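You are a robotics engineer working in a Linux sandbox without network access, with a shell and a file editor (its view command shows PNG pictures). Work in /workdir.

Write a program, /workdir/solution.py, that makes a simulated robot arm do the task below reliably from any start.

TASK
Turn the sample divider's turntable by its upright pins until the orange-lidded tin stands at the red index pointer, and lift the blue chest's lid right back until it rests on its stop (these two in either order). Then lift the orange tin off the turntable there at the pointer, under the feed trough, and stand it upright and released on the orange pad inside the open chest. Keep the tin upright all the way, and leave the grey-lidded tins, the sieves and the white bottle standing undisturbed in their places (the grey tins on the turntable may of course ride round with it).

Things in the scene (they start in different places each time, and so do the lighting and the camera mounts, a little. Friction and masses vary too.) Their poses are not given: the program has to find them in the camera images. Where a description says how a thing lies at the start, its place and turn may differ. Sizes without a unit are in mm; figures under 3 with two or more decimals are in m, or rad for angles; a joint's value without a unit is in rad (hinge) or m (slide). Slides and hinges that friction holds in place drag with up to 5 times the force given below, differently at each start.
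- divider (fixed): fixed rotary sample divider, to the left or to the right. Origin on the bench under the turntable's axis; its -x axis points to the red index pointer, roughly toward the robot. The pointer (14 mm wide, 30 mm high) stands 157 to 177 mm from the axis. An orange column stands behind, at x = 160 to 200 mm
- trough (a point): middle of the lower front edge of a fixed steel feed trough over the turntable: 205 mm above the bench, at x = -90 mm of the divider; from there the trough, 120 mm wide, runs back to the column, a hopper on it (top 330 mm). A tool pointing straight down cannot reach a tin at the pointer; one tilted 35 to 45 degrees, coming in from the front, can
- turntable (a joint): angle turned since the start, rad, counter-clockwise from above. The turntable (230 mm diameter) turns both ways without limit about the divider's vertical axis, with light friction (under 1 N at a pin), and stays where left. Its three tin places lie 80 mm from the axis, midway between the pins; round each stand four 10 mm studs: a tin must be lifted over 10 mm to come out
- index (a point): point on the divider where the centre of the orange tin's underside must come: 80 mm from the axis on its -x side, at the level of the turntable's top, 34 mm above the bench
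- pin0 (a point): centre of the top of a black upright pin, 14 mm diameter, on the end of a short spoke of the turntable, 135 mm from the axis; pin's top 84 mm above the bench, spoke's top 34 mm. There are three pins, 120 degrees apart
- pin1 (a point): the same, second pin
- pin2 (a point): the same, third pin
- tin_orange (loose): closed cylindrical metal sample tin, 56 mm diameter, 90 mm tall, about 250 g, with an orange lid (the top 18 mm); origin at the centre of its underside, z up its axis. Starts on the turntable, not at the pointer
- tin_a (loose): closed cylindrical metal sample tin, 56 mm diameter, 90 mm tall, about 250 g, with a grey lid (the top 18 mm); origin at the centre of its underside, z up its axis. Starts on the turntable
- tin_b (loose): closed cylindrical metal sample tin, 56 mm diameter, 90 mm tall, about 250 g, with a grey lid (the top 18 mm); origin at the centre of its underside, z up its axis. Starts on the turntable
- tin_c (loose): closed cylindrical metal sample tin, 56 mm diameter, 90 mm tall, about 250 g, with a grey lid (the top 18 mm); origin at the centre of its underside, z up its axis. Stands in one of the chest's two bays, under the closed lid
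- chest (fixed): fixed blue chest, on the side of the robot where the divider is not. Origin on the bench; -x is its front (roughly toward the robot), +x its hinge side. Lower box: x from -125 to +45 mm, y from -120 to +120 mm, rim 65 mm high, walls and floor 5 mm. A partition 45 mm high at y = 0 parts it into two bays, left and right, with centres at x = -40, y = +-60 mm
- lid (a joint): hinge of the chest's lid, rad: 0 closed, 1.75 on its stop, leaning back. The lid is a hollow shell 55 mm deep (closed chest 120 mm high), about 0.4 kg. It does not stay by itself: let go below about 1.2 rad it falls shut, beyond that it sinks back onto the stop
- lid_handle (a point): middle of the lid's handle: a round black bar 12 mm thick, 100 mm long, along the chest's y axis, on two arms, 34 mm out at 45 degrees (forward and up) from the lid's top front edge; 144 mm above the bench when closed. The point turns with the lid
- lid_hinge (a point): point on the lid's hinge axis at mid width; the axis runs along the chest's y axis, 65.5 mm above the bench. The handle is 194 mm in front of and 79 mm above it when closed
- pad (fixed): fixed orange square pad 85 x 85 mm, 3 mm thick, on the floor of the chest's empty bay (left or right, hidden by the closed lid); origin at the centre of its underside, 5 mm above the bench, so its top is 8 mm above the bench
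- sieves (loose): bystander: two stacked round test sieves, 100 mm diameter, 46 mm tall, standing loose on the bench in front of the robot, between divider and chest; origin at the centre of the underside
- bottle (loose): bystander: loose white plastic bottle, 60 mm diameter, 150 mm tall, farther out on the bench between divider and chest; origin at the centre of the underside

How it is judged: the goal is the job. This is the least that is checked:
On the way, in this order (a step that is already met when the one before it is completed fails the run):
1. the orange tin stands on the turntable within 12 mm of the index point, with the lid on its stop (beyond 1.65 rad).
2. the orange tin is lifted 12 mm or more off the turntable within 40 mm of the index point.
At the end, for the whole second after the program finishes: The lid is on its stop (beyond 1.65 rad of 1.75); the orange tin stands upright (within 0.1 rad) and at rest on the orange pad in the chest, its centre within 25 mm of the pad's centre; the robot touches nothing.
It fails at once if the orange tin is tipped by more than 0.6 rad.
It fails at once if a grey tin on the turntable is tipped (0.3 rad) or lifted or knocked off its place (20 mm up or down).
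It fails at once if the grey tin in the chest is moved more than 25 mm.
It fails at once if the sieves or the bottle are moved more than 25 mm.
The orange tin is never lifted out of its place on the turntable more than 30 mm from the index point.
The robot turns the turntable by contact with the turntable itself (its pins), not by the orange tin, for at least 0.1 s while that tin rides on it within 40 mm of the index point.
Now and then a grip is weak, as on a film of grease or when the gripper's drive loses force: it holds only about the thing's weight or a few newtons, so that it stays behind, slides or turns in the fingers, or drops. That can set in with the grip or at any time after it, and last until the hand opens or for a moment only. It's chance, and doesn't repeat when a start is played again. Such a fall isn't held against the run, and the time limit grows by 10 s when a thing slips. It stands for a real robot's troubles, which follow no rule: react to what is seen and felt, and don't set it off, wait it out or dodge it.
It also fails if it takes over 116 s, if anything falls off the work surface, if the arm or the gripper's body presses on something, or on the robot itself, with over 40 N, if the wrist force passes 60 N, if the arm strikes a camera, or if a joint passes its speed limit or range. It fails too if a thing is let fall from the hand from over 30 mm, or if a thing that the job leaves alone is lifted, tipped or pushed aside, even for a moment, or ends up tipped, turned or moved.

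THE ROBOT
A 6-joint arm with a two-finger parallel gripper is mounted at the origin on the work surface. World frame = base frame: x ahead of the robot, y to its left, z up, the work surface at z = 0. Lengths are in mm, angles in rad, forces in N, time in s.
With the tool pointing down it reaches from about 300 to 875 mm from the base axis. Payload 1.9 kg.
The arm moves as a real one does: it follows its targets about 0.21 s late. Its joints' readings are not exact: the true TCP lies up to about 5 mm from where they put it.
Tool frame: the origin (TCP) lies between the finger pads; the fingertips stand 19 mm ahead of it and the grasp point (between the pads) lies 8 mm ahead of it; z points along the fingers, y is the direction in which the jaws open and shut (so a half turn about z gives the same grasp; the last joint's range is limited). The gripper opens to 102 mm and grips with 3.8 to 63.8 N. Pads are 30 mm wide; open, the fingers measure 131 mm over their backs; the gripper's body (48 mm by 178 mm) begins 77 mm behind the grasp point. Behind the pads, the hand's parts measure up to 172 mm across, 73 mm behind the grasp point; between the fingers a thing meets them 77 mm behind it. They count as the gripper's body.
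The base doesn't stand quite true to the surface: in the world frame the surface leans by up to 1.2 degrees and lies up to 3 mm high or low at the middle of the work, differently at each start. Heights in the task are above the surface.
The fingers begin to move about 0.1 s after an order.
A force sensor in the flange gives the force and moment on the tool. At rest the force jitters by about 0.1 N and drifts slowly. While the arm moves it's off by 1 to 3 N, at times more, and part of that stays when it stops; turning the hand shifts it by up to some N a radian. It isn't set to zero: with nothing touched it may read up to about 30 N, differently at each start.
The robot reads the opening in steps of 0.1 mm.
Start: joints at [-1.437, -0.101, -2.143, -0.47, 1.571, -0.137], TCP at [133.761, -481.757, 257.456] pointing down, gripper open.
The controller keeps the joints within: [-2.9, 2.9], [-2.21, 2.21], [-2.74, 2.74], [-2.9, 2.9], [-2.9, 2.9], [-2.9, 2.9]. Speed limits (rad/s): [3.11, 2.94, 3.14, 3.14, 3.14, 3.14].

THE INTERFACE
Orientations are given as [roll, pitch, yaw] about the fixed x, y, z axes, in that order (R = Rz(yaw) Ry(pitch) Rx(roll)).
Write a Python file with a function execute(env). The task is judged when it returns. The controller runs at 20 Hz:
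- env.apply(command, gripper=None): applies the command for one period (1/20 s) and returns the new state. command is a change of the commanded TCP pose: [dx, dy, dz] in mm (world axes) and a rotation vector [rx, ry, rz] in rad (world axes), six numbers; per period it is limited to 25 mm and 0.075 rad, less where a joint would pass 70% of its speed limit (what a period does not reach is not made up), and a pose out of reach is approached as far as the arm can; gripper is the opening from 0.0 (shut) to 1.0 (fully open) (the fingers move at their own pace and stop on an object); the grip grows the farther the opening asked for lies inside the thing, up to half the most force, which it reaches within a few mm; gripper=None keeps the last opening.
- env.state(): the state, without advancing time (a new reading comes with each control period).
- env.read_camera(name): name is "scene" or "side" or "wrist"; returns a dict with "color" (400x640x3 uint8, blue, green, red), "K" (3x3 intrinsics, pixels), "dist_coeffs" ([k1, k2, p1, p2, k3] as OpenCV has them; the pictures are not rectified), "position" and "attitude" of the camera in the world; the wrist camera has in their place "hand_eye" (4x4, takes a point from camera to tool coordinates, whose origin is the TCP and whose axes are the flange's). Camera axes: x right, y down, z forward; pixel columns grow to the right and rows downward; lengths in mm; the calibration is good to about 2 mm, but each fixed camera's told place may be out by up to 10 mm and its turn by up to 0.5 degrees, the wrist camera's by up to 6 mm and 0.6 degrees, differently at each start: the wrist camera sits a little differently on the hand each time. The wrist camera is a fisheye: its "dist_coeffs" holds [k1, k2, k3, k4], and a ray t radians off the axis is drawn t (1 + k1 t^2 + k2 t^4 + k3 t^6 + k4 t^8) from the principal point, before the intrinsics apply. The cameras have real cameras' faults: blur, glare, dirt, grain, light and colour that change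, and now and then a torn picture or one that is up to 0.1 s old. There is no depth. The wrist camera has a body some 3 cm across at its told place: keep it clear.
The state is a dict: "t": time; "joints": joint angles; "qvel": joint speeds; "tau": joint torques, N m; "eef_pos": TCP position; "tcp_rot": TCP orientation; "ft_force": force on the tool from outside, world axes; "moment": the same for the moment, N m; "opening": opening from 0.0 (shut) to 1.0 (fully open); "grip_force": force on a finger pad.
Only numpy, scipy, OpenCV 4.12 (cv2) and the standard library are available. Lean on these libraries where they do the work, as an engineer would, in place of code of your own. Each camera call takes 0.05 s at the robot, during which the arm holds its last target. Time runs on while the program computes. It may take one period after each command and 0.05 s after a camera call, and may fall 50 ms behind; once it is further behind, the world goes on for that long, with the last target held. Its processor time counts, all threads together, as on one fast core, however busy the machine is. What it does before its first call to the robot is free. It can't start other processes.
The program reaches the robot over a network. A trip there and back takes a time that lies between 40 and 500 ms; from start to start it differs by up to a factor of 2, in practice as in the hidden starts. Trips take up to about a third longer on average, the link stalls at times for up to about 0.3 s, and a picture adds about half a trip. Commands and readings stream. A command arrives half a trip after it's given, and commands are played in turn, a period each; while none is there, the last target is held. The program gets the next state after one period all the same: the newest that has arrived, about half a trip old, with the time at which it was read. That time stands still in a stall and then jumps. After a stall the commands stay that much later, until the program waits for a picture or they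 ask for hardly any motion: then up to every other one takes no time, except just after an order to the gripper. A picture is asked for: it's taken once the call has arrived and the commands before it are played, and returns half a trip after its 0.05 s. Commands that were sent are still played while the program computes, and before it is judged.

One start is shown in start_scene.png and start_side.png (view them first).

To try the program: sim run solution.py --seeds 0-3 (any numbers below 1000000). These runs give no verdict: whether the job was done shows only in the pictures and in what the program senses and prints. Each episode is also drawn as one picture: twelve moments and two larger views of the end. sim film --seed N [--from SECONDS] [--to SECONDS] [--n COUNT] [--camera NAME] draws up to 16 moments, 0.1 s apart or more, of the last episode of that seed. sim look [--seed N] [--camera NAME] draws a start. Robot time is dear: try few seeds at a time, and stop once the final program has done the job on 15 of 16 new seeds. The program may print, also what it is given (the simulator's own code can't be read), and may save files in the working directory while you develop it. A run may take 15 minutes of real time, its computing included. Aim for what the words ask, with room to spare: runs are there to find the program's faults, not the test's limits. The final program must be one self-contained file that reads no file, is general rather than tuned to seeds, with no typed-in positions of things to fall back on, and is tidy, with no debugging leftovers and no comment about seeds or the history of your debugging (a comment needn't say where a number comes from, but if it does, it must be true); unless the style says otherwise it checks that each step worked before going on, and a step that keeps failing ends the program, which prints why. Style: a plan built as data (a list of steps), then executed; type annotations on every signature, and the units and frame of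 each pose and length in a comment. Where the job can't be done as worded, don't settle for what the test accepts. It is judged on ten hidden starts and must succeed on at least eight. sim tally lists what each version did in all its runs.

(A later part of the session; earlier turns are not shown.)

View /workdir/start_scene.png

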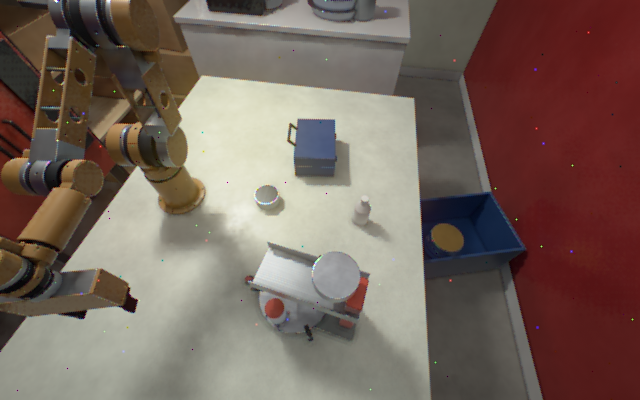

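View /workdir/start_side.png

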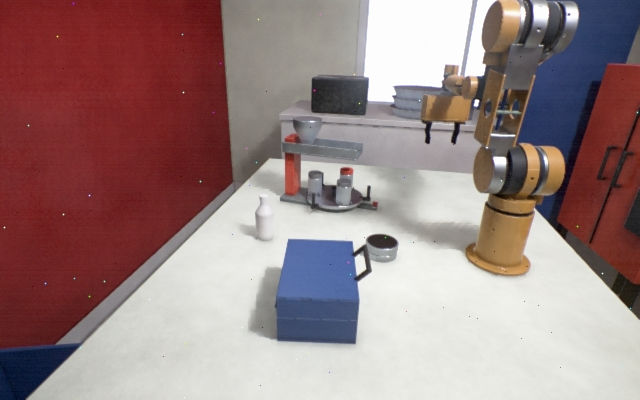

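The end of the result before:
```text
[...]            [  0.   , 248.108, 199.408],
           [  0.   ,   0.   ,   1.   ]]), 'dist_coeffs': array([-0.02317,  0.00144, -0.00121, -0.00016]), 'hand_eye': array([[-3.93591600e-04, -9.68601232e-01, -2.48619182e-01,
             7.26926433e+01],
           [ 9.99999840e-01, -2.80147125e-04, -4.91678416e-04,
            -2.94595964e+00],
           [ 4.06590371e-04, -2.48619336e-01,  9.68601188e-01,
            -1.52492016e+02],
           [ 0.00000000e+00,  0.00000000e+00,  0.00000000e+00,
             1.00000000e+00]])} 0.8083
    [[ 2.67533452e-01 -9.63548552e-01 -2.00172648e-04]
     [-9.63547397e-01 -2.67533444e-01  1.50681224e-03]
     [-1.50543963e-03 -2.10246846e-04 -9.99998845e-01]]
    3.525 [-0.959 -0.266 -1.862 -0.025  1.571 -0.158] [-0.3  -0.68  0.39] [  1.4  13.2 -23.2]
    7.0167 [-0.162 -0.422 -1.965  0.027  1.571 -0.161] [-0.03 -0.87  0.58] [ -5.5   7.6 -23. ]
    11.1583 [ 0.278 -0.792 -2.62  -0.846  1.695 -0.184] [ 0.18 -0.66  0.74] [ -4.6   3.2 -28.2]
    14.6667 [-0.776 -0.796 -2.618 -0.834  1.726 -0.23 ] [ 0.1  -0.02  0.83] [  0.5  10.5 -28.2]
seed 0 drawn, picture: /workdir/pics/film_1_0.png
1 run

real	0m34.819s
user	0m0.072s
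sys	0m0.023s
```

```bash
cd /workdir; cat > dev/v1.py <<'E'
import pickle,cv2,numpy as np
log,pics=pickle.load(open('data/p1.pkl','rb'))
w=[c['color'] for n,c,s in pics if n=='wrist'][1:]
cv2.imwrite('pics/a.png',np.vstack([np.hstack(w[:2]),np.hstack(w[2:4])]))
E
python3 dev/v1.py; python3 -c "import matplotlib; print('mpl')"
```

View /workdir/pics/a.png

View /workdir/pics/film_1_0.png

```text
Traceback (most recent call last):
  File "<string>", line 1, in <module>
    import matplotlib; print('mpl')
    ^^^^^^^^^^^^^^^^^
ModuleNotFoundError: No module named 'matplotlib'
```

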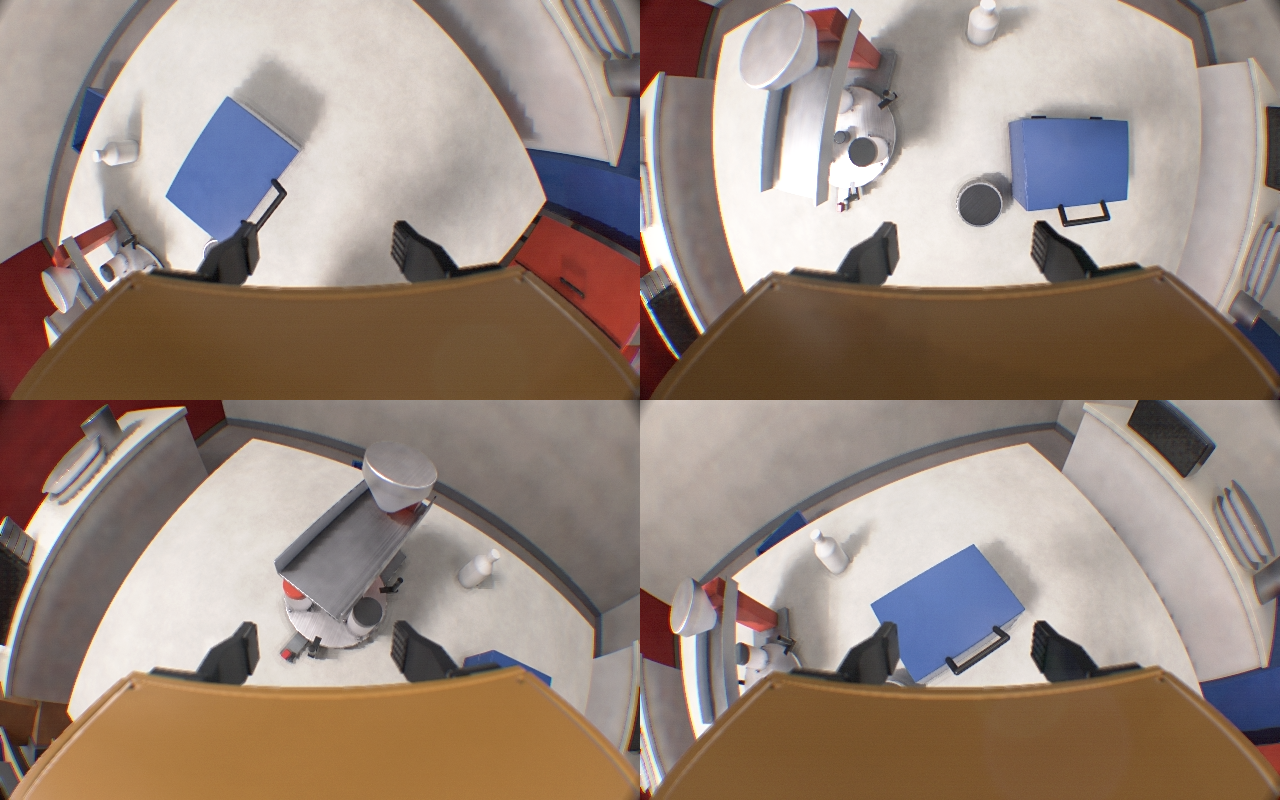

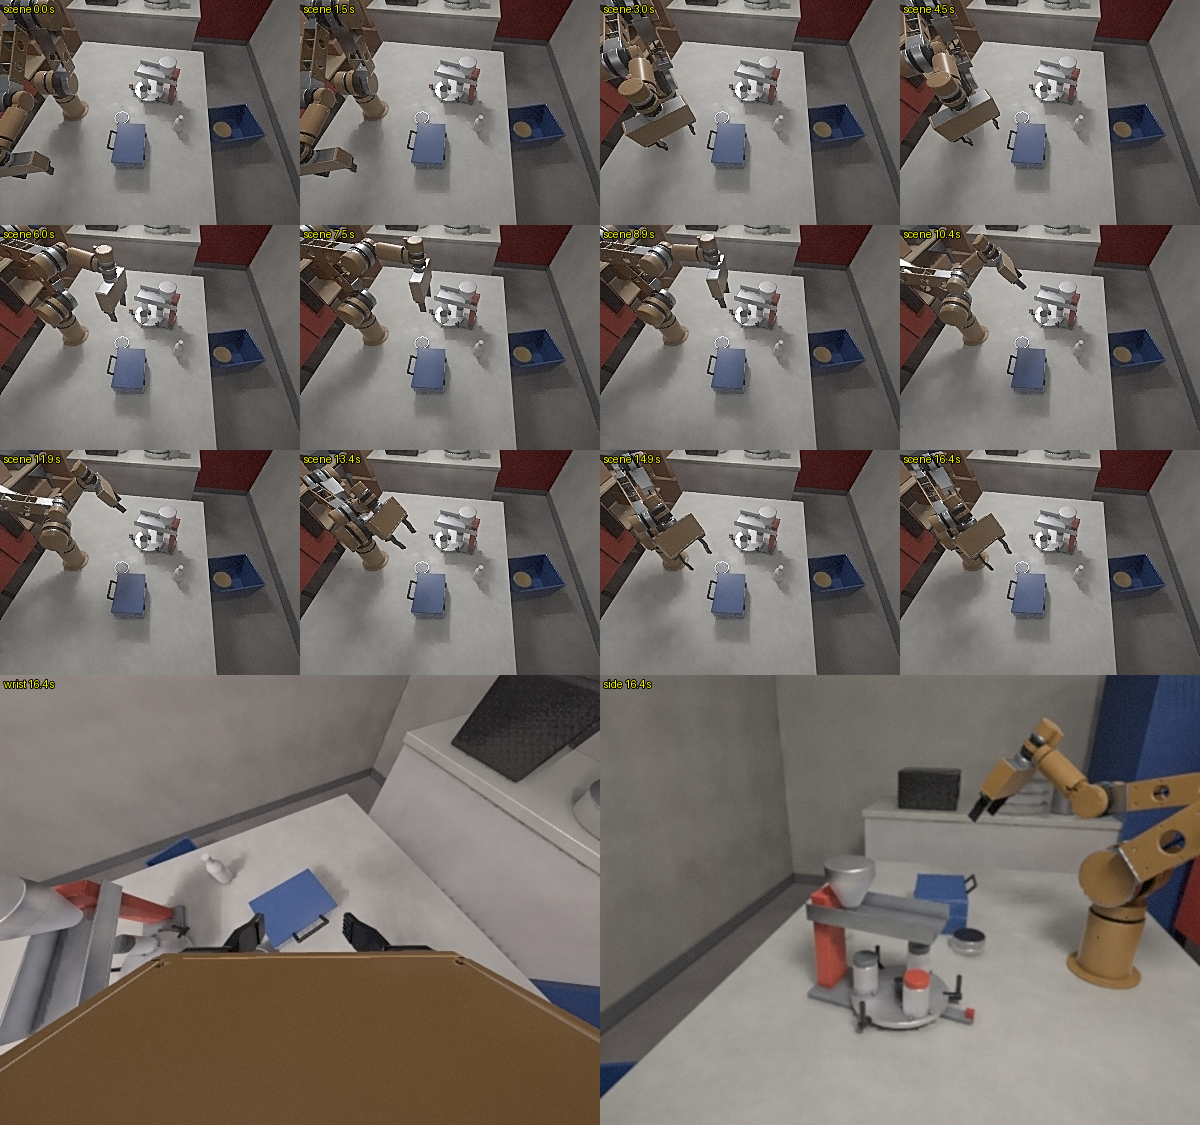

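```bash
cd /workdir; cat > dev/fk.py <<'E'
import pickle,numpy as np
from scipy.spatial.transform import Rotation as Rot
from scipy.optimize import least_squares
log,pics=pickle.load(open('data/p1.pkl','rb'))
Q=np.array([l[0]['joints'] for l in log]);P=np.array([l[0]['eef_pos'] for l in log]);R=Rot.from_euler('xyz',[l[0]['tcp_rot'] for l in log])
import itertools
def rot(ax,a): return Rot.from_rotvec(np.outer(a,ax))
best=[]
E=np.eye(3);AX=[s*E[i] for i in range(3) for s in(1,-1)]
for s2,s3,s4 in itertools.product((1,-1),repeat=3):
  for a5 in AX:
    for a6 in AX:
      Rr=rot(E[2],Q[:,0])*rot(E[1],s2*Q[:,1]+s3*Q[:,2]+s4*Q[:,3])*rot(a5,Q[:,4])*rot(a6,Q[:,5])
      D=Rr.inv()*R; m=D.mean(); best.append(((D*m.inv()).magnitude().max(),s2,s3,s4,a5,a6,m.as_matrix().round(3)))
best.sort(key=lambda b:b[0]); print(best[:2])
_,s2,s3,s4,a5,a6,m=best[0]
Rs=[rot(E[2],Q[:,0])]
for ax,i in ((s2*E[1],1),(s3*E[1],2),(s4*E[1],3),(a5,4),(a6,5)): Rs.append(Rs[-1]*rot(ax,Q[:,i]))
A=np.concatenate([r.as_matrix() for r in Rs],2).reshape(-1,18)
x=np.linalg.lstsq(A,P.ravel(),rcond=1e-5)[0];print(x.reshape(6,3).round(2),np.abs(A@x-P.ravel()).max())
for l in log[:60:2]: print(l[0]['t'],(l[0]['eef_pos']-l[1]).round(1),l[0]['ft_force'].round(1))
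F=np.array([l[0]['ft_force'] for l in log]);print(R.inv().apply(F)[::10].round(1))
E
python3 dev/fk.py
```

```text
[(np.float64(1.0444360777476668e-15), 1, -1, 1, array([0., 0., 1.]), array([-0., -1., -0.]), array([[-0., -1., -0.],
       [-0.,  0., -1.],
       [ 1., -0., -0.]])), (np.float64(0.10055569592113527), 1, -1, 1, array([-1., -0., -0.]), array([0., 1., 0.]), array([[ 0.009, -0.126,  0.992],
       [-0.992, -0.126, -0.007],
       [ 0.126, -0.984, -0.126]]))]
[[   0.     17.08  287.03]
 [   0.     17.07  356.08]
 [   0.     17.07  359.13]
 [  -0.     17.07  105.61]
 [   0.   -110.5   105.61]
 [   0.   -110.5    -0.  ]] 1.1368683772161603e-12
0.875 [-0.4 -0.2 -0.3] [  7.1  13.8 -22.6]
0.9583 [-3.1 -2.1 -2.3] [  6.8  13.7 -22.3]
1.0667 [-8.4 -5.6 -6.2] [  7.   13.7 -22.7]
1.15 [-15.9 -10.7 -11.4] [  7.   13.5 -23. ]
1.2583 [-24.2 -16.  -17.5] [  6.7  13.4 -22.9]
1.3583 [-31.8 -21.1 -23.2] [  6.2  13.8 -23.4]
1.4667 [-37.8 -25.5 -27.3] [  6.3  13.5 -23.1]
1.5667 [-43.3 -29.5 -31.1] [  5.6  13.5 -23.1]
1.675 [-46.8 -32.1 -33.6] [  5.4  13.4 -23. ]
1.775 [-50.1 -34.5 -36. ] [  5.3  14.4 -23.1]
1.8667 [-53.4 -36.9 -38.4] [  5.5  13.7 -23. ]
1.9583 [-55.7 -38.5 -40.1] [  5.4  13.1 -23.2]
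2.075 [-53.5 -37.1 -38.4] [  4.5  13.6 -23.2]
2.175 [-52.4 -36.5 -37.6] [  3.4  13.7 -23. ]
2.275 [-50.3 -35.  -36. ] [  3.9  14.3 -22.6]
2.3667 [-48.2 -33.6 -34.5] [  2.7  13.8 -23.4]
2.475 [-42.7 -29.8 -30.4] [  2.6  13.7 -23.3]
2.575 [-37.2 -26.  -26.4] [  2.5  13.3 -22.6]
2.675 [-30.7 -21.4 -21.6] [  2.5  13.9 -23.2]
2.775 [-23.2 -16.3 -15.7] [  2.4  13.7 -23.7]
2.8583 [-16.3 -11.6 -10.8] [  1.7  13.3 -22.5]
2.9667 [-8.8 -6.6 -5.8] [  1.8  13.7 -22.2]
3.075 [-3.9 -3.3 -2.5] [  2.   13.6 -22.8]
3.175 [-1.8 -1.7 -0.9] [  1.4  13.1 -23.2]
3.275 [-0.9 -1.1 -0.2] [  1.4  13.3 -23. ]
3.375 [-0.6 -0.9  0.1] [  1.1  12.9 -22.9]
3.45 [-0.4 -0.8  0.3] [  1.2  13.1 -23. ]
3.8667 [-0.1 -0.9  0.5] [  1.   13.  -23.2]
3.9667 [-1.  -4.1  0.5] [  1.1  13.1 -23.1]
4.0667 [ -2.7 -10.2   0.5] [  1.1  13.3 -22.5]
[[-11.4 -10.6  22.6]
 [-11.5  -9.8  23.5]
 [-10.4 -10.5  23. ]
 [-10.   -9.9  23.4]
 [ -8.8 -10.2  22.5]
 [ -8.5  -9.7  22.9]
 [ -8.5  -9.7  23.3]
 [ -7.7  -8.6  22.2]
 [ -6.9  -7.8  23.4]
 [ -5.8  -9.1  22.1]
 [ -5.6  -7.8  22.2]
 [ -5.3  -7.7  22.5]
 [ -5.   -8.   22.8]
 [ -5.6  -6.4  23.3]
 [ -8.3  -6.   22.8]
 [-10.5  -4.6  22.9]
 [-14.5  -4.7  22.8]
 [-17.6  -4.4  22.2]
 [-18.   -5.   22. ]
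 [-17.2  -5.   22. ]
 [-18.3  -7.1  22.1]
 [-18.5  -6.9  22.1]
 [-18.6  -9.3  21.3]
 [-19.4  -8.8  20.6]
 [-19.8  -9.7  20.6]]
```

```bash
cd /workdir; for s in $(seq 4 15); do sim look --seed $s >/dev/null; done; python3 -c "
import cv2,numpy as np
I=[cv2.imread(f'pics/look_{i}.png')[60:380,130:450] for i in list(range(1,5))+list(range(6,18))]
cv2.imwrite('pics/a.png',np.vstack([np.hstack(I[i:i+4]) for i in range(0,16,4)]))
import pickle
log,pics=pickle.load(open('data/p1.pkl','rb'))
z=lambda im,x,y,w,h:cv2.resize(im[y:y+h,x:x+w],(720,720),interpolation=cv2.INTER_CUBIC)
cv2.imwrite('pics/b.png',np.vstack([np.hstack([z(pics[4][1]['color'],80,0,230,230),z(pics[7][1]['color'],230,30,250,250)]),np.hstack([z(pics[1][1]['color'],200,170,200,200),z(pics[4][1]['color'],300,60,220,220)])]))
"
```

View /workdir/pics/a.png

View /workdir/pics/b.png

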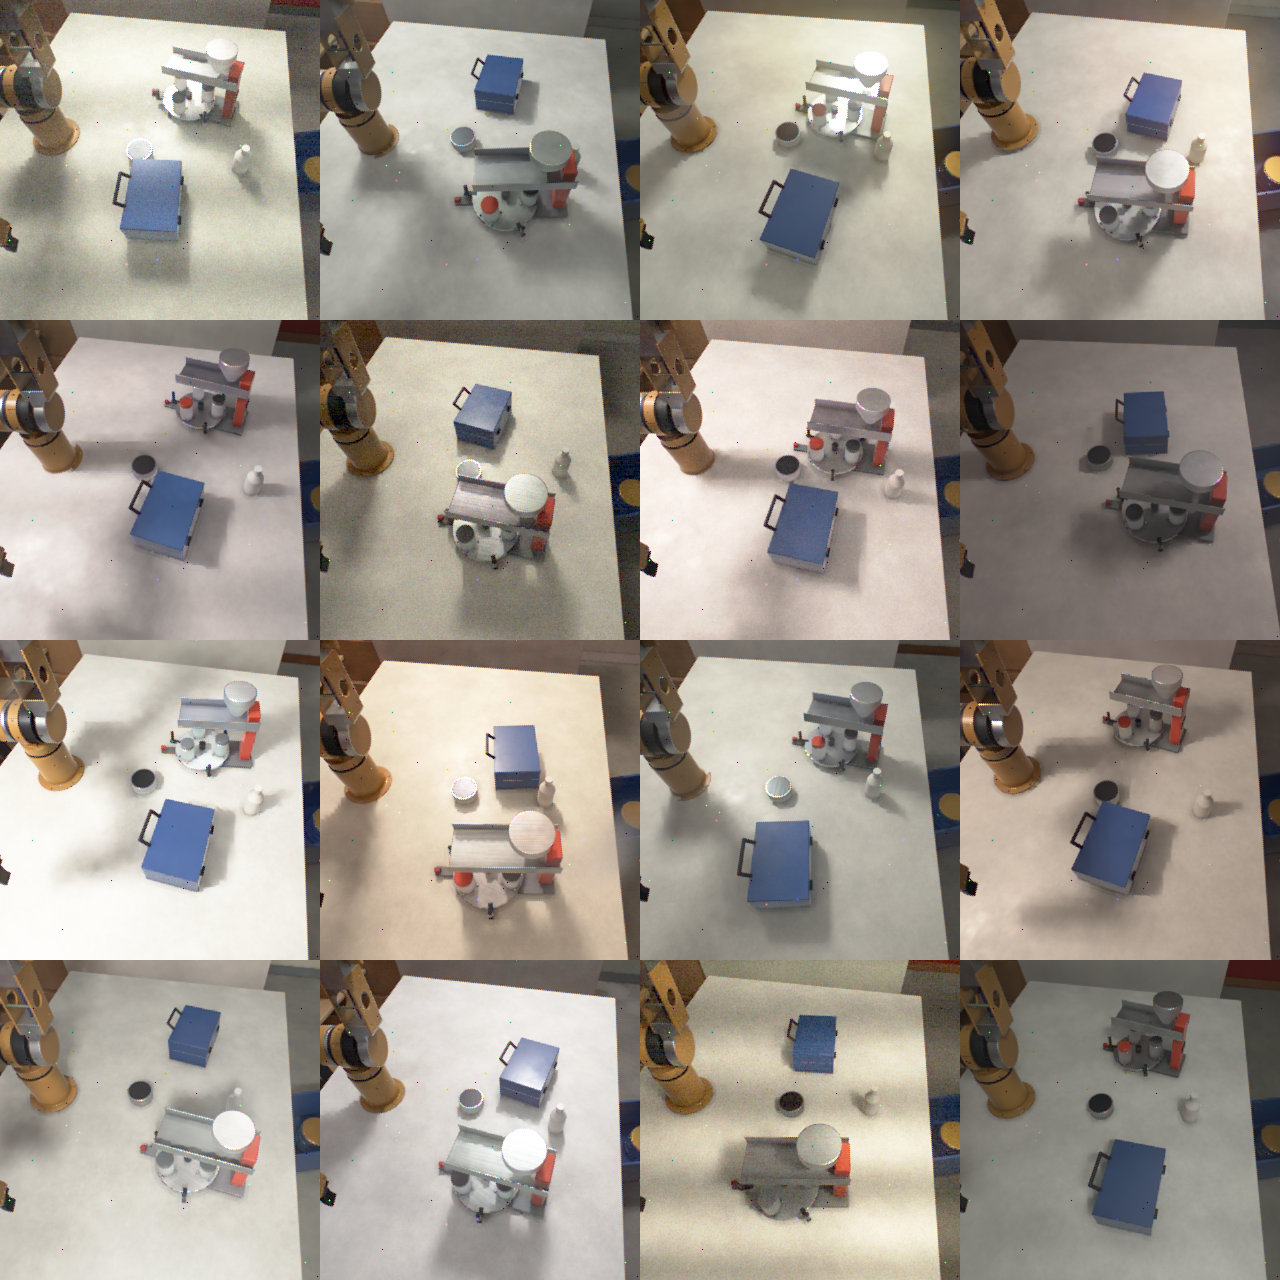

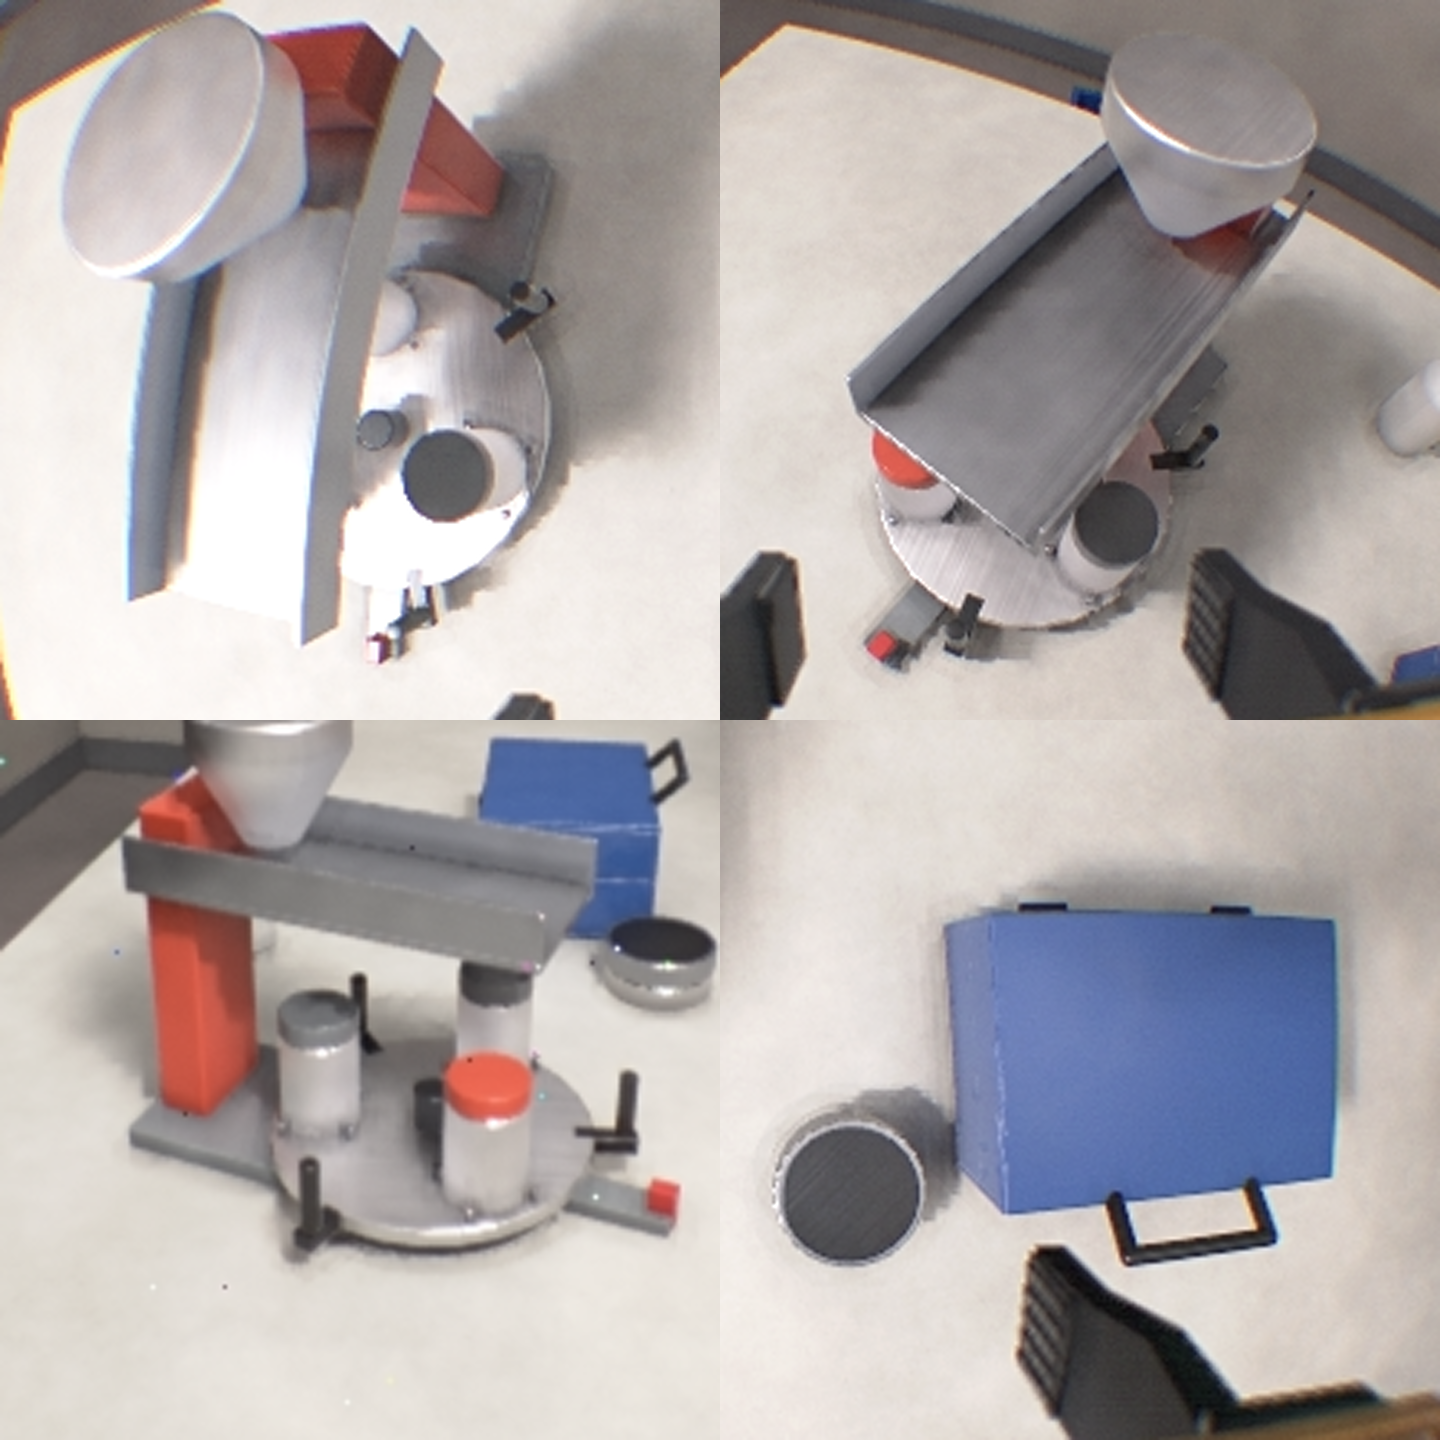

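```bash
cd /workdir; cat > dev/vision.py <<'E'
from __future__ import annotations

from dataclasses import dataclass, field
from typing import Any, Callable, Sequence

import cv2
import numpy as np
from scipy.linalg import block_diag
from scipy.ndimage import map_coordinates
from scipy.spatial.transform import Rotation

Array = np.ndarray
Pose = np.ndarray  # 4x4 rigid transform, mm

cv2.setNumThreads(1)


def shift(x: float = 0.0, y: float = 0.0, z: float = 0.0) -> Pose:
    """A translation, mm."""
    pose = np.eye(4)
    pose[:3, 3] = x, y, z
    return pose


def turn(x: float = 0.0, y: float = 0.0, z: float = 0.0) -> Pose:
    """A rotation given as a rotation vector, rad."""
    pose = np.eye(4)
    pose[:3, :3] = cv2.Rodrigues(np.array([x, y, z], float))[0]
    return pose


def from_rpy(position: Array, rpy: Array) -> Pose:
    pose = shift(*position)
    pose[:3, :3] = Rotation.from_euler("xyz", rpy).as_matrix()
    return pose


def carry(pose: Pose, points: Array) -> Array:
    return np.asarray(points) @ pose[:3, :3].T + pose[:3, 3]


def wrap(angle: float) -> float:
    return (angle + np.pi) % (2 * np.pi) - np.pi


THIRD = 2 * np.pi / 3
TIN_RADIUS, TIN_HEIGHT, TIN_LID = 28.0, 90.0, 18.0
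TABLE_TOP, TIN_CIRCLE, PIN_CIRCLE, PIN_TOP = 34.0, 80.0, 135.0, 84.0
HINGE = np.array([45.0, 0.0, 65.5])
HANDLE = np.array([-194.0, 0.0, 79.0])
BAY_X, BAY_Y, PAD_TOP = -40.0, 60.0, 8.0


@dataclass(frozen=True)
class Solid:
    body: str
    place: Pose
    half: Array
    round: bool
    colour: str


def box(body, x, y, z, colour="", frame=np.eye(4)):
    span = np.array([x, y, z], float)
    return Solid(body, frame @ shift(*span.mean(1)), np.ptp(span, axis=1) / 2, False, colour)


def rod(body, frame, radius, z, colour=""):
    return Solid(body, frame @ shift(z=np.mean(z)), np.array([radius, radius, np.ptp(z) / 2]), True, colour)


def build_model():
    solids = [
        box("chest", (-125, 45), (-120, 120), (0, 65), "blue"),
        box("lid", (-170, 0), (-120, 120), (0, 55), "blue"),
        rod("lid", shift(*HANDLE) @ turn(x=np.pi / 2), 6, (-50, 50), "dark"),
        box("divider", (160, 200), (-35, 35), (10, 270), "orange"),
        box("divider", (-177, -157), (-7, 7), (10, 30), "orange"),
        box("divider", (-90, 200), (-62, 62), (205, 240)),
        rod("divider", shift(x=120), 62, (240, 330)),
        rod("divider", np.eye(4), 115, (24, TABLE_TOP)),
        rod("divider", np.eye(4), 14, (TABLE_TOP, 74), "dark"),
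    ]
    for y in (-50, 50):
        solids.append(rod("lid", shift(HANDLE[0], y, HANDLE[2]) @ turn(y=0.75 * np.pi), 6, (0, 34), "dark"))
    for k in range(3):
        spoke = turn(z=(k + 0.5) * THIRD)
        solids.append(rod("table", spoke @ shift(x=-PIN_CIRCLE), 7, (TABLE_TOP, PIN_TOP), "dark"))
        solids.append(box("table", (-142, -105), (-6, 6), (26, 35), "dark", spoke))
        seat = turn(z=k * THIRD) @ shift(-TIN_CIRCLE, 0, TABLE_TOP)
        solids.append(rod("table", seat, TIN_RADIUS, (0, TIN_HEIGHT - TIN_LID)))
        solids.append(rod("table", seat, TIN_RADIUS, (TIN_HEIGHT - TIN_LID, TIN_HEIGHT), "dark" if k else "orange"))
    return solids


class Picture:
    def __init__(self, shot, tcp):
        self.K, self.dist = np.array(shot["K"]), np.array(shot["dist_coeffs"])
        self.on_wrist = "hand_eye" in shot
        self.pose = tcp @ shot["hand_eye"] if self.on_wrist else from_rpy(shot["position"], shot["attitude"])
        self.raw = shot["color"]
        image = cv2.GaussianBlur(cv2.medianBlur(shot["color"], 3).astype(np.float32), (0, 0), 0.7)
        self.free = np.zeros(image.shape[:2], np.uint8)
        self.free[3:-3, 3:-3] = 1
        if self.on_wrist:
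            cv2.fillPoly(self.free, [np.array([(0,385),(60,315),(125,258),(190,258),(200,240),(240,208),(272,208),(272,274),(378,274),(378,208),(412,208),(455,245),(465,258),(530,255),(590,305),(640,365),(640,400),(0,400)])], 0)
        bench = np.mgrid[250:900:20, -500:500:20, 0:1].reshape(3, -1).T
        pixels = self.project(bench, self.pose)
        pixels = pixels[self.sample(self.free, pixels) > 0].astype(int)
        white = np.percentile(image[pixels[:, 1], pixels[:, 0]], 65, axis=0)
        b, g, r = cv2.split(image / white.astype(np.float32))
        level = b + g + r + 0.5
        self.cues = {"blue": 3 * (b - r) / level, "orange": 3 * (r - np.maximum(g, b)) / level, "dark": 1 - g}

    def project(self, points, pose):
        local = (points - pose[:3, 3]) @ pose[:3, :3]
        x, y, z = local[..., 0], local[..., 1], local[..., 2]
        if self.on_wrist:
            side = np.hypot(x, y) + 1e-9
            t = np.minimum(np.arctan2(side, z), 1.7)
            gain = t * np.polyval([*self.dist[::-1], 1], t * t) / side
            u, v = x * gain, y * gain
        else:
            k1, k2, p1, p2, k3 = self.dist
            x, y = x / np.maximum(z, 1), y / np.maximum(z, 1)
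            r2 = np.minimum(x * x + y * y, 2.0)
            gain = np.polyval([k3, k2, k1, 1], r2)
            u = x * gain + 2 * p1 * x * y + p2 * (r2 + 2 * x * x)
            v = y * gain + 2 * p2 * x * y + p1 * (r2 + 2 * y * y)
        return np.stack([u * self.K[0, 0] + self.K[0, 2], v * self.K[1, 1] + self.K[1, 2]], -1)

    @staticmethod
    def sample(layer, pixels):
        return map_coordinates(layer, [pixels[..., 1], pixels[..., 0]], order=1)


def outline(solid, eye, step=5.0):
    """points, outward dirs in solid's frame"""
    half = solid.half
    points, tangents = [], []
    def line(start, axis):
        count = max(2, int(2 * half[axis] / step))
        along = np.eye(3)[axis]
        points.append(start + np.outer(((np.arange(count) + 0.5) / count * 2 - 1) * half[axis], along))
        tangents.append(np.tile(along, (count, 1)))
    if solid.round:
        radius = half[0]
        angle = np.linspace(0, 2 * np.pi, max(10, int(2 * np.pi * radius / step)), endpoint=False)
        radial = np.c_[np.cos(angle), np.sin(angle), 0 * angle]
        for end in (-1, 1):
            rim = radial[(radial @ eye > radius) != (end * eye[2] > half[2])]
            points.append(rim * radius + [0, 0, end * half[2]])
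            tangents.append(np.cross(rim, [0, 0, 1]))
            if np.hypot(*eye[:2]) > radius:
                a = np.arctan2(eye[1], eye[0]) + end * np.arccos(radius / np.hypot(*eye[:2]))
                line(radius * np.array([np.cos(a), np.sin(a), 0]), 2)
    else:
        for axis in range(3):
            across = np.arange(3) != axis
            for signs in ((-1, -1), (-1, 1), (1, -1), (1, 1)):
                if np.sum(signs * eye[across] > half[across]) == 1:
                    start = np.zeros(3)
                    start[across] = signs * half[across]
                    line(start, axis)
    points, tangents = np.vstack(points), np.vstack(tangents)
    out = np.cross(tangents, points - eye)
    out *= (np.sign(np.sum(out * points, 1)) / np.linalg.norm(out, axis=1))[:, None]
    return points, out


def first_hit(solids, poses, eye, targets):
    depths = [np.full(len(targets), 1e6)]
    for solid, pose in zip(solids, poses):
        origin = (eye - pose[:3, 3]) @ pose[:3, :3]
        rays = (targets - eye) @ pose[:3, :3] + 1e-9
        slabs = np.stack([(-solid.half - origin) / rays, (solid.half - origin) / rays])
        enter, leave = slabs.min(0).max(1), slabs.max(0).min(1)
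        if solid.round:
            a, b = np.sum(rays[:, :2] ** 2, 1), rays[:, :2] @ origin[:2]
            root = np.sqrt(np.maximum(b * b - a * (origin[:2] @ origin[:2] - solid.half[0] ** 2), 0))
            enter, leave = np.maximum(enter, (-b - root) / a), np.minimum(leave, (-b + root) / a)
        depths.append(np.where((enter < leave) & (enter > 0), enter, np.inf))
    return np.argmin(depths, 0) - 1


BENCH, CHEST, DIVIDER, TABLE, LID, MOUNT, VIEW = slice(0, 3), slice(3, 6), slice(6, 9), 9, 10, slice(11, 17), slice(17, 23)


def frames(x):
    bench = shift(550, 0, x[0]) @ turn(x[1], x[2]) @ shift(-550)
    chest = bench @ shift(x[3], x[4]) @ turn(z=x[5])
    divider = bench @ shift(x[6], x[7]) @ turn(z=x[8])
    return {"bench": bench, "chest": chest, "lid": chest @ shift(*HINGE) @ turn(y=x[LID]), "divider": divider, "table": divider @ turn(z=x[TABLE])}


def camera_pose(x, pic):
    error = x[VIEW] + x[MOUNT] * pic.on_wrist
    return pic.pose @ shift(*error[:3]) @ turn(*error[3:])


class Scene:
    def __init__(self):
        self.solids = build_model()
        self.x = np.zeros(23)
        self.cov = np.diag(np.array([2, .012, .012, 12, 12, .06, 12, 12, .06, .1, 1e-4, 3, 3, 3, .005, .005, .005, 1, 1, 1, 1, 1, 1]) ** 2)

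    def forget(self, index, spread):
        index = np.atleast_1d(np.arange(len(self.x))[index])
        self.cov[index, :] = self.cov[:, index] = 0
        self.cov[index, index] = np.square(spread)

    def edges(self, pic):
        body, eye = frames(self.x), camera_pose(self.x, pic)[:3, 3]
        poses = [body[s.body] @ s.place for s in self.solids]
        owner, points, outs = [], [], []
        for i, (solid, pose) in enumerate(zip(self.solids, poses)):
            if solid.colour:
                local, out = outline(solid, (eye - pose[:3, 3]) @ pose[:3, :3], 10 if solid.half.max() > 60 else 5)
                owner += [i] * len(local)
                points.append(carry(pose, local))
                outs.append(out @ pose[:3, :3].T)
        owner, points, outs = np.array(owner), np.vstack(points), np.vstack(outs)
        inner, outer = first_hit(self.solids, poses, eye, np.vstack([points - 3 * outs, points + 5 * outs])).reshape(2, -1)
        colours = np.array([s.colour for s in self.solids] + [""])
        camera = camera_pose(self.x, pic)
        pixels = pic.project(points, camera)
        normals = pic.project(points + outs, camera) - pixels
        normals /= np.linalg.norm(normals, axis=1, keepdims=True) + 1e-9
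        keep = (inner == owner) & (colours[outer] != colours[owner]) & ((colours[owner] != "dark") | (colours[outer] == "")) & (pic.sample(pic.free, pixels) > 0)
        return owner[keep], points[keep], pixels[keep], normals[keep]

    def fit(self, pic, reaches=(12, 8, 5, 3, 3)):
        self.x[VIEW] = 0
        self.forget(VIEW, [0.8] * 3 + [0.002] * 3 if pic.on_wrist else [5] * 3 + [0.005] * 3)
        prior, prior_info = self.x.copy(), np.linalg.inv(self.cov)
        for reach in reaches:
            owner, points, pixels, normals = self.edges(pic)
            colours = np.array([self.solids[i].colour for i in owner])
            bodies = np.array([self.solids[i].body for i in owner])
            offsets = np.arange(-reach - 1, reach + 1.01, 0.25)
            probes = pixels[:, None] + offsets[:, None] * normals[:, None]
            profile = np.zeros(probes.shape[:2])
            for colour, cue in pic.cues.items():
                profile[colours == colour] = pic.sample(cue, probes[colours == colour])
            drop = (profile[:, :-8] - profile[:, 8:]) * pic.sample(pic.free, probes[:, 4:-4])
            best = np.argmax(drop * np.exp(-0.25 * (offsets[4:-4] / reach) ** 2), 1)
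            gap = offsets[4:-4][best]
            found = (drop[np.arange(len(best)), best] > 0.08) & (np.abs(gap) < reach)
            now = frames(self.x)
            def along(x):
                moved, body = points.copy(), frames(x)
                for name in set(bodies):
                    moved[bodies == name] = carry(body[name] @ np.linalg.inv(now[name]), points[bodies == name])
                return np.sum((pic.project(moved, camera_pose(x, pic)) - pixels) * normals, 1)
            J = np.array([along(self.x + d) for d in np.eye(len(self.x)) * 1e-5]).T / 1e-5
            step = np.zeros(len(self.x))
            for scale in (reach, reach / 2, reach / 4, reach / 4):
                w = found / (1 + ((gap - J @ step) / scale) ** 2) ** 2 / 2.0 ** 2
                info = prior_info + (J.T * w) @ J
                step = np.linalg.solve(info, (J.T * w) @ gap + prior_info @ (prior - self.x))
            self.x = self.x + step
        self.cov = np.linalg.inv(info)
        res = gap - J @ step
        good = found & (np.abs(res) < 1.5)
        self.dbg = (owner, pixels, normals, gap, found, res)
        return {n: (int(good[bodies == n].sum()), int((bodies == n).sum())) for n in sorted(set(bodies))}


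def evidence(pics, colour, points):
    return np.array([np.clip(p.sample(p.cues[colour], p.project(points, p.pose)), 0, 0.6) for p in pics])


def placed(grid, probes):
    c, s = np.cos(grid[:, 2:]), np.sin(grid[:, 2:])
    x, y, z = np.asarray(probes, float).T
    return np.stack([grid[:, :1] + c * x - s * y, grid[:, 1:2] + s * x + c * y, z + 0 * c], -1)


def lattice(*axes):
    return np.stack(np.meshgrid(*axes, indexing="ij"), -1).reshape(-1, len(axes))


def coarse(pics):
    area = lattice(np.arange(300, 1000, 12.), np.arange(-600, 600, 12.), [0.])
    probes = lattice([-100, -40, 20], [-90, 0, 90], [110])
    spot = area[np.argmax(evidence(pics, "blue", placed(area, probes)).mean(2).prod(0))]
    near = spot + lattice(np.arange(-48, 49, 6), np.arange(-48, 49, 6), np.arange(-.7, .71, .05))
    inside = np.vstack([lattice([-118, 38], [-113, -40, 40, 113], [115]), lattice([-118, 38], [-113, 113], [20])])
    chest = near[np.argmax(evidence(pics, "blue", placed(near, inside)).mean((0, 2)))]
    probes = lattice([-12, 12], [-25, 25], [30, 80, 130, 180, 260])
    spot = area[np.argmax(evidence(pics, "orange", placed(area, probes)).mean(2).prod(0))]
    near = spot + lattice(np.arange(-20, 21, 5), np.arange(-20, 21, 5), np.arange(-.7, .71, .02))
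    score = evidence(pics, "orange", placed(near, probes)).mean((0, 2)) + 0.5 * evidence(pics, "orange", placed(near, [[-347, 0, 25]])).mean((0, 2))
    best = near[np.argmax(score)]
    divider = np.array([*placed(best[None], [[-180, 0, 0]])[0, 0, :2], best[2]])
    angles = np.arange(-np.pi, np.pi, 0.02)
    spin = divider + np.outer(angles, [0, 0, 1])
    lid = lattice([-95, -80, -65], [-15, 0, 15], [120])
    pins = np.vstack([carry(turn(z=(k + .5) * THIRD), lattice([-135], [-3, 3], [45, 60, 75])) for k in range(3)])
    score = evidence(pics, "orange", placed(spin, lid)).mean((0, 2)) + evidence(pics, "dark", placed(spin, pins)).mean((0, 2))
    return chest, divider, angles[np.argmax(score)]
E
cat > dev/v2.py <<'E'
import pickle,time,sys
sys.path.insert(0,'dev')
from vision import *
np.set_printoptions(precision=3,suppress=True,linewidth=200)
log,pics=pickle.load(open('data/p1.pkl','rb'))
P=[Picture(c,from_rpy(s['eef_pos'],s['tcp_rot'])) for n,c,s in pics]
t=time.time();S=Scene();S.x[CHEST],S.x[DIVIDER],S.x[TABLE]=coarse(P[:2]);print(S.x,time.time()-t)
def draw(S,p,body,k=3):
    im=cv2.resize(p.raw,None,fx=k,fy=k,interpolation=cv2.INTER_CUBIC)
    o,pts,px,n=S.edges(p)
    for q in px: cv2.circle(im,tuple(((q+.5)*k).astype(int)),1,(0,255,0),-1)
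    B=frames(S.x);cam=camera_pose(S.x,p)
    for s in S.solids:
        if not s.colour:
            T=B[s.body]@s.place; l,_=outline(s,(cam[:3,3]-T[:3,3])@T[:3,:3])
            for q in p.project(carry(T,l),cam): cv2.circle(im,tuple(((q+.5)*k).astype(int)),1,(255,0,255),-1)
    c=(p.project(carry(B[body],[0,0,120]),cam)*k).astype(int)
    return cv2.getRectSubPix(im,(660,660),(float(c[0]),float(c[1])))
out=[]
for i in (0,1,4,7,8,3):
    t=time.time();r=S.fit(P[i]);print(i,r,time.time()-t);print(S.x)
    out.append(draw(S,P[i],'divider' if i not in(8,3) else 'chest'))
print(np.sqrt(np.diag(S.cov)))
cv2.imwrite('pics/a.png',np.vstack([np.hstack(out[:3]),np.hstack(out[3:])]))
E
python3 dev/v2.py
```

View /workdir/pics/a.png

```text
[   0.       0.       0.     510.    -228.       0.1    513.299  268.677   -0.16    -0.782    0.       0.       0.       0.       0.       0.       0.       0.       0.       0.       0.       0.
    0.   ] 0.1857292652130127
0 {np.str_('chest'): (31, 47), np.str_('divider'): (79, 97), np.str_('lid'): (138, 145), np.str_('table'): (95, 134)} 0.3035318851470947
[   0.159    0.001    0.005  504.433 -226.001    0.1    515.356  266.714   -0.166   -0.764    0.       0.       0.       0.       0.       0.       0.       0.602    0.63     0.774   -0.001    0.001
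   -0.001]
1 {np.str_('chest'): (9, 14), np.str_('divider'): (63, 91), np.str_('lid'): (127, 128), np.str_('table'): (178, 195)} 0.36080026626586914
[  -0.171    0.012    0.002  505.18  -230.575    0.096  514.277  256.579   -0.177   -0.76     0.      -0.      -0.      -0.      -0.      -0.      -0.      -0.131   -2.047   -6.28     0.004    0.003
    0.001]
4 {np.str_('chest'): (27, 28), np.str_('divider'): (56, 78), np.str_('lid'): (120, 126), np.str_('table'): (84, 111)} 0.36530041694641113
[   0.261    0.012    0.003  504.849 -230.664    0.093  514.425  254.639   -0.186   -0.751    0.      -0.693   -0.181    0.795    0.      -0.001   -0.002   -0.049   -0.013    0.057    0.      -0.
   -0.   ]
7 {np.str_('chest'): (5, 5), np.str_('divider'): (20, 20), np.str_('lid'): (9, 9), np.str_('table'): (101, 127)} 0.3412940502166748
[   0.279    0.012    0.003  506.617 -230.426    0.092  516.665  254.634   -0.186   -0.753    0.      -1.356   -1.299    0.482    0.001   -0.001   -0.002   -0.331    0.026   -0.031   -0.      -0.001
   -0.   ]
8 {np.str_('chest'): (0, 21), np.str_('divider'): (33, 46), np.str_('lid'): (93, 99), np.str_('table'): (50, 68)} 0.29763078689575195
[   0.13     0.013    0.002  507.829 -229.08     0.093  517.769  255.663   -0.186   -0.752   -0.      -1.737   -2.011    0.98     0.003   -0.001   -0.002    0.215   -0.156    0.077    0.       0.001
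   -0.   ]
3 {np.str_('chest'): (0, 19), np.str_('divider'): (46, 54), np.str_('lid'): (90, 102), np.str_('table'): (56, 58)} 0.2937605381011963
[   0.753    0.012    0.     509.38  -229.009    0.093  519.411  255.548   -0.188   -0.75    -0.      -2.077   -2.949    1.044    0.004    0.      -0.001    0.338   -0.288    0.225    0.001    0.002
    0.001]
[1.37  0.003 0.005 1.678 1.816 0.005 1.625 1.813 0.007 0.008 0.    1.821 1.84  1.511 0.004 0.003 0.003 0.734 0.742 0.767 0.002 0.002 0.002]
```

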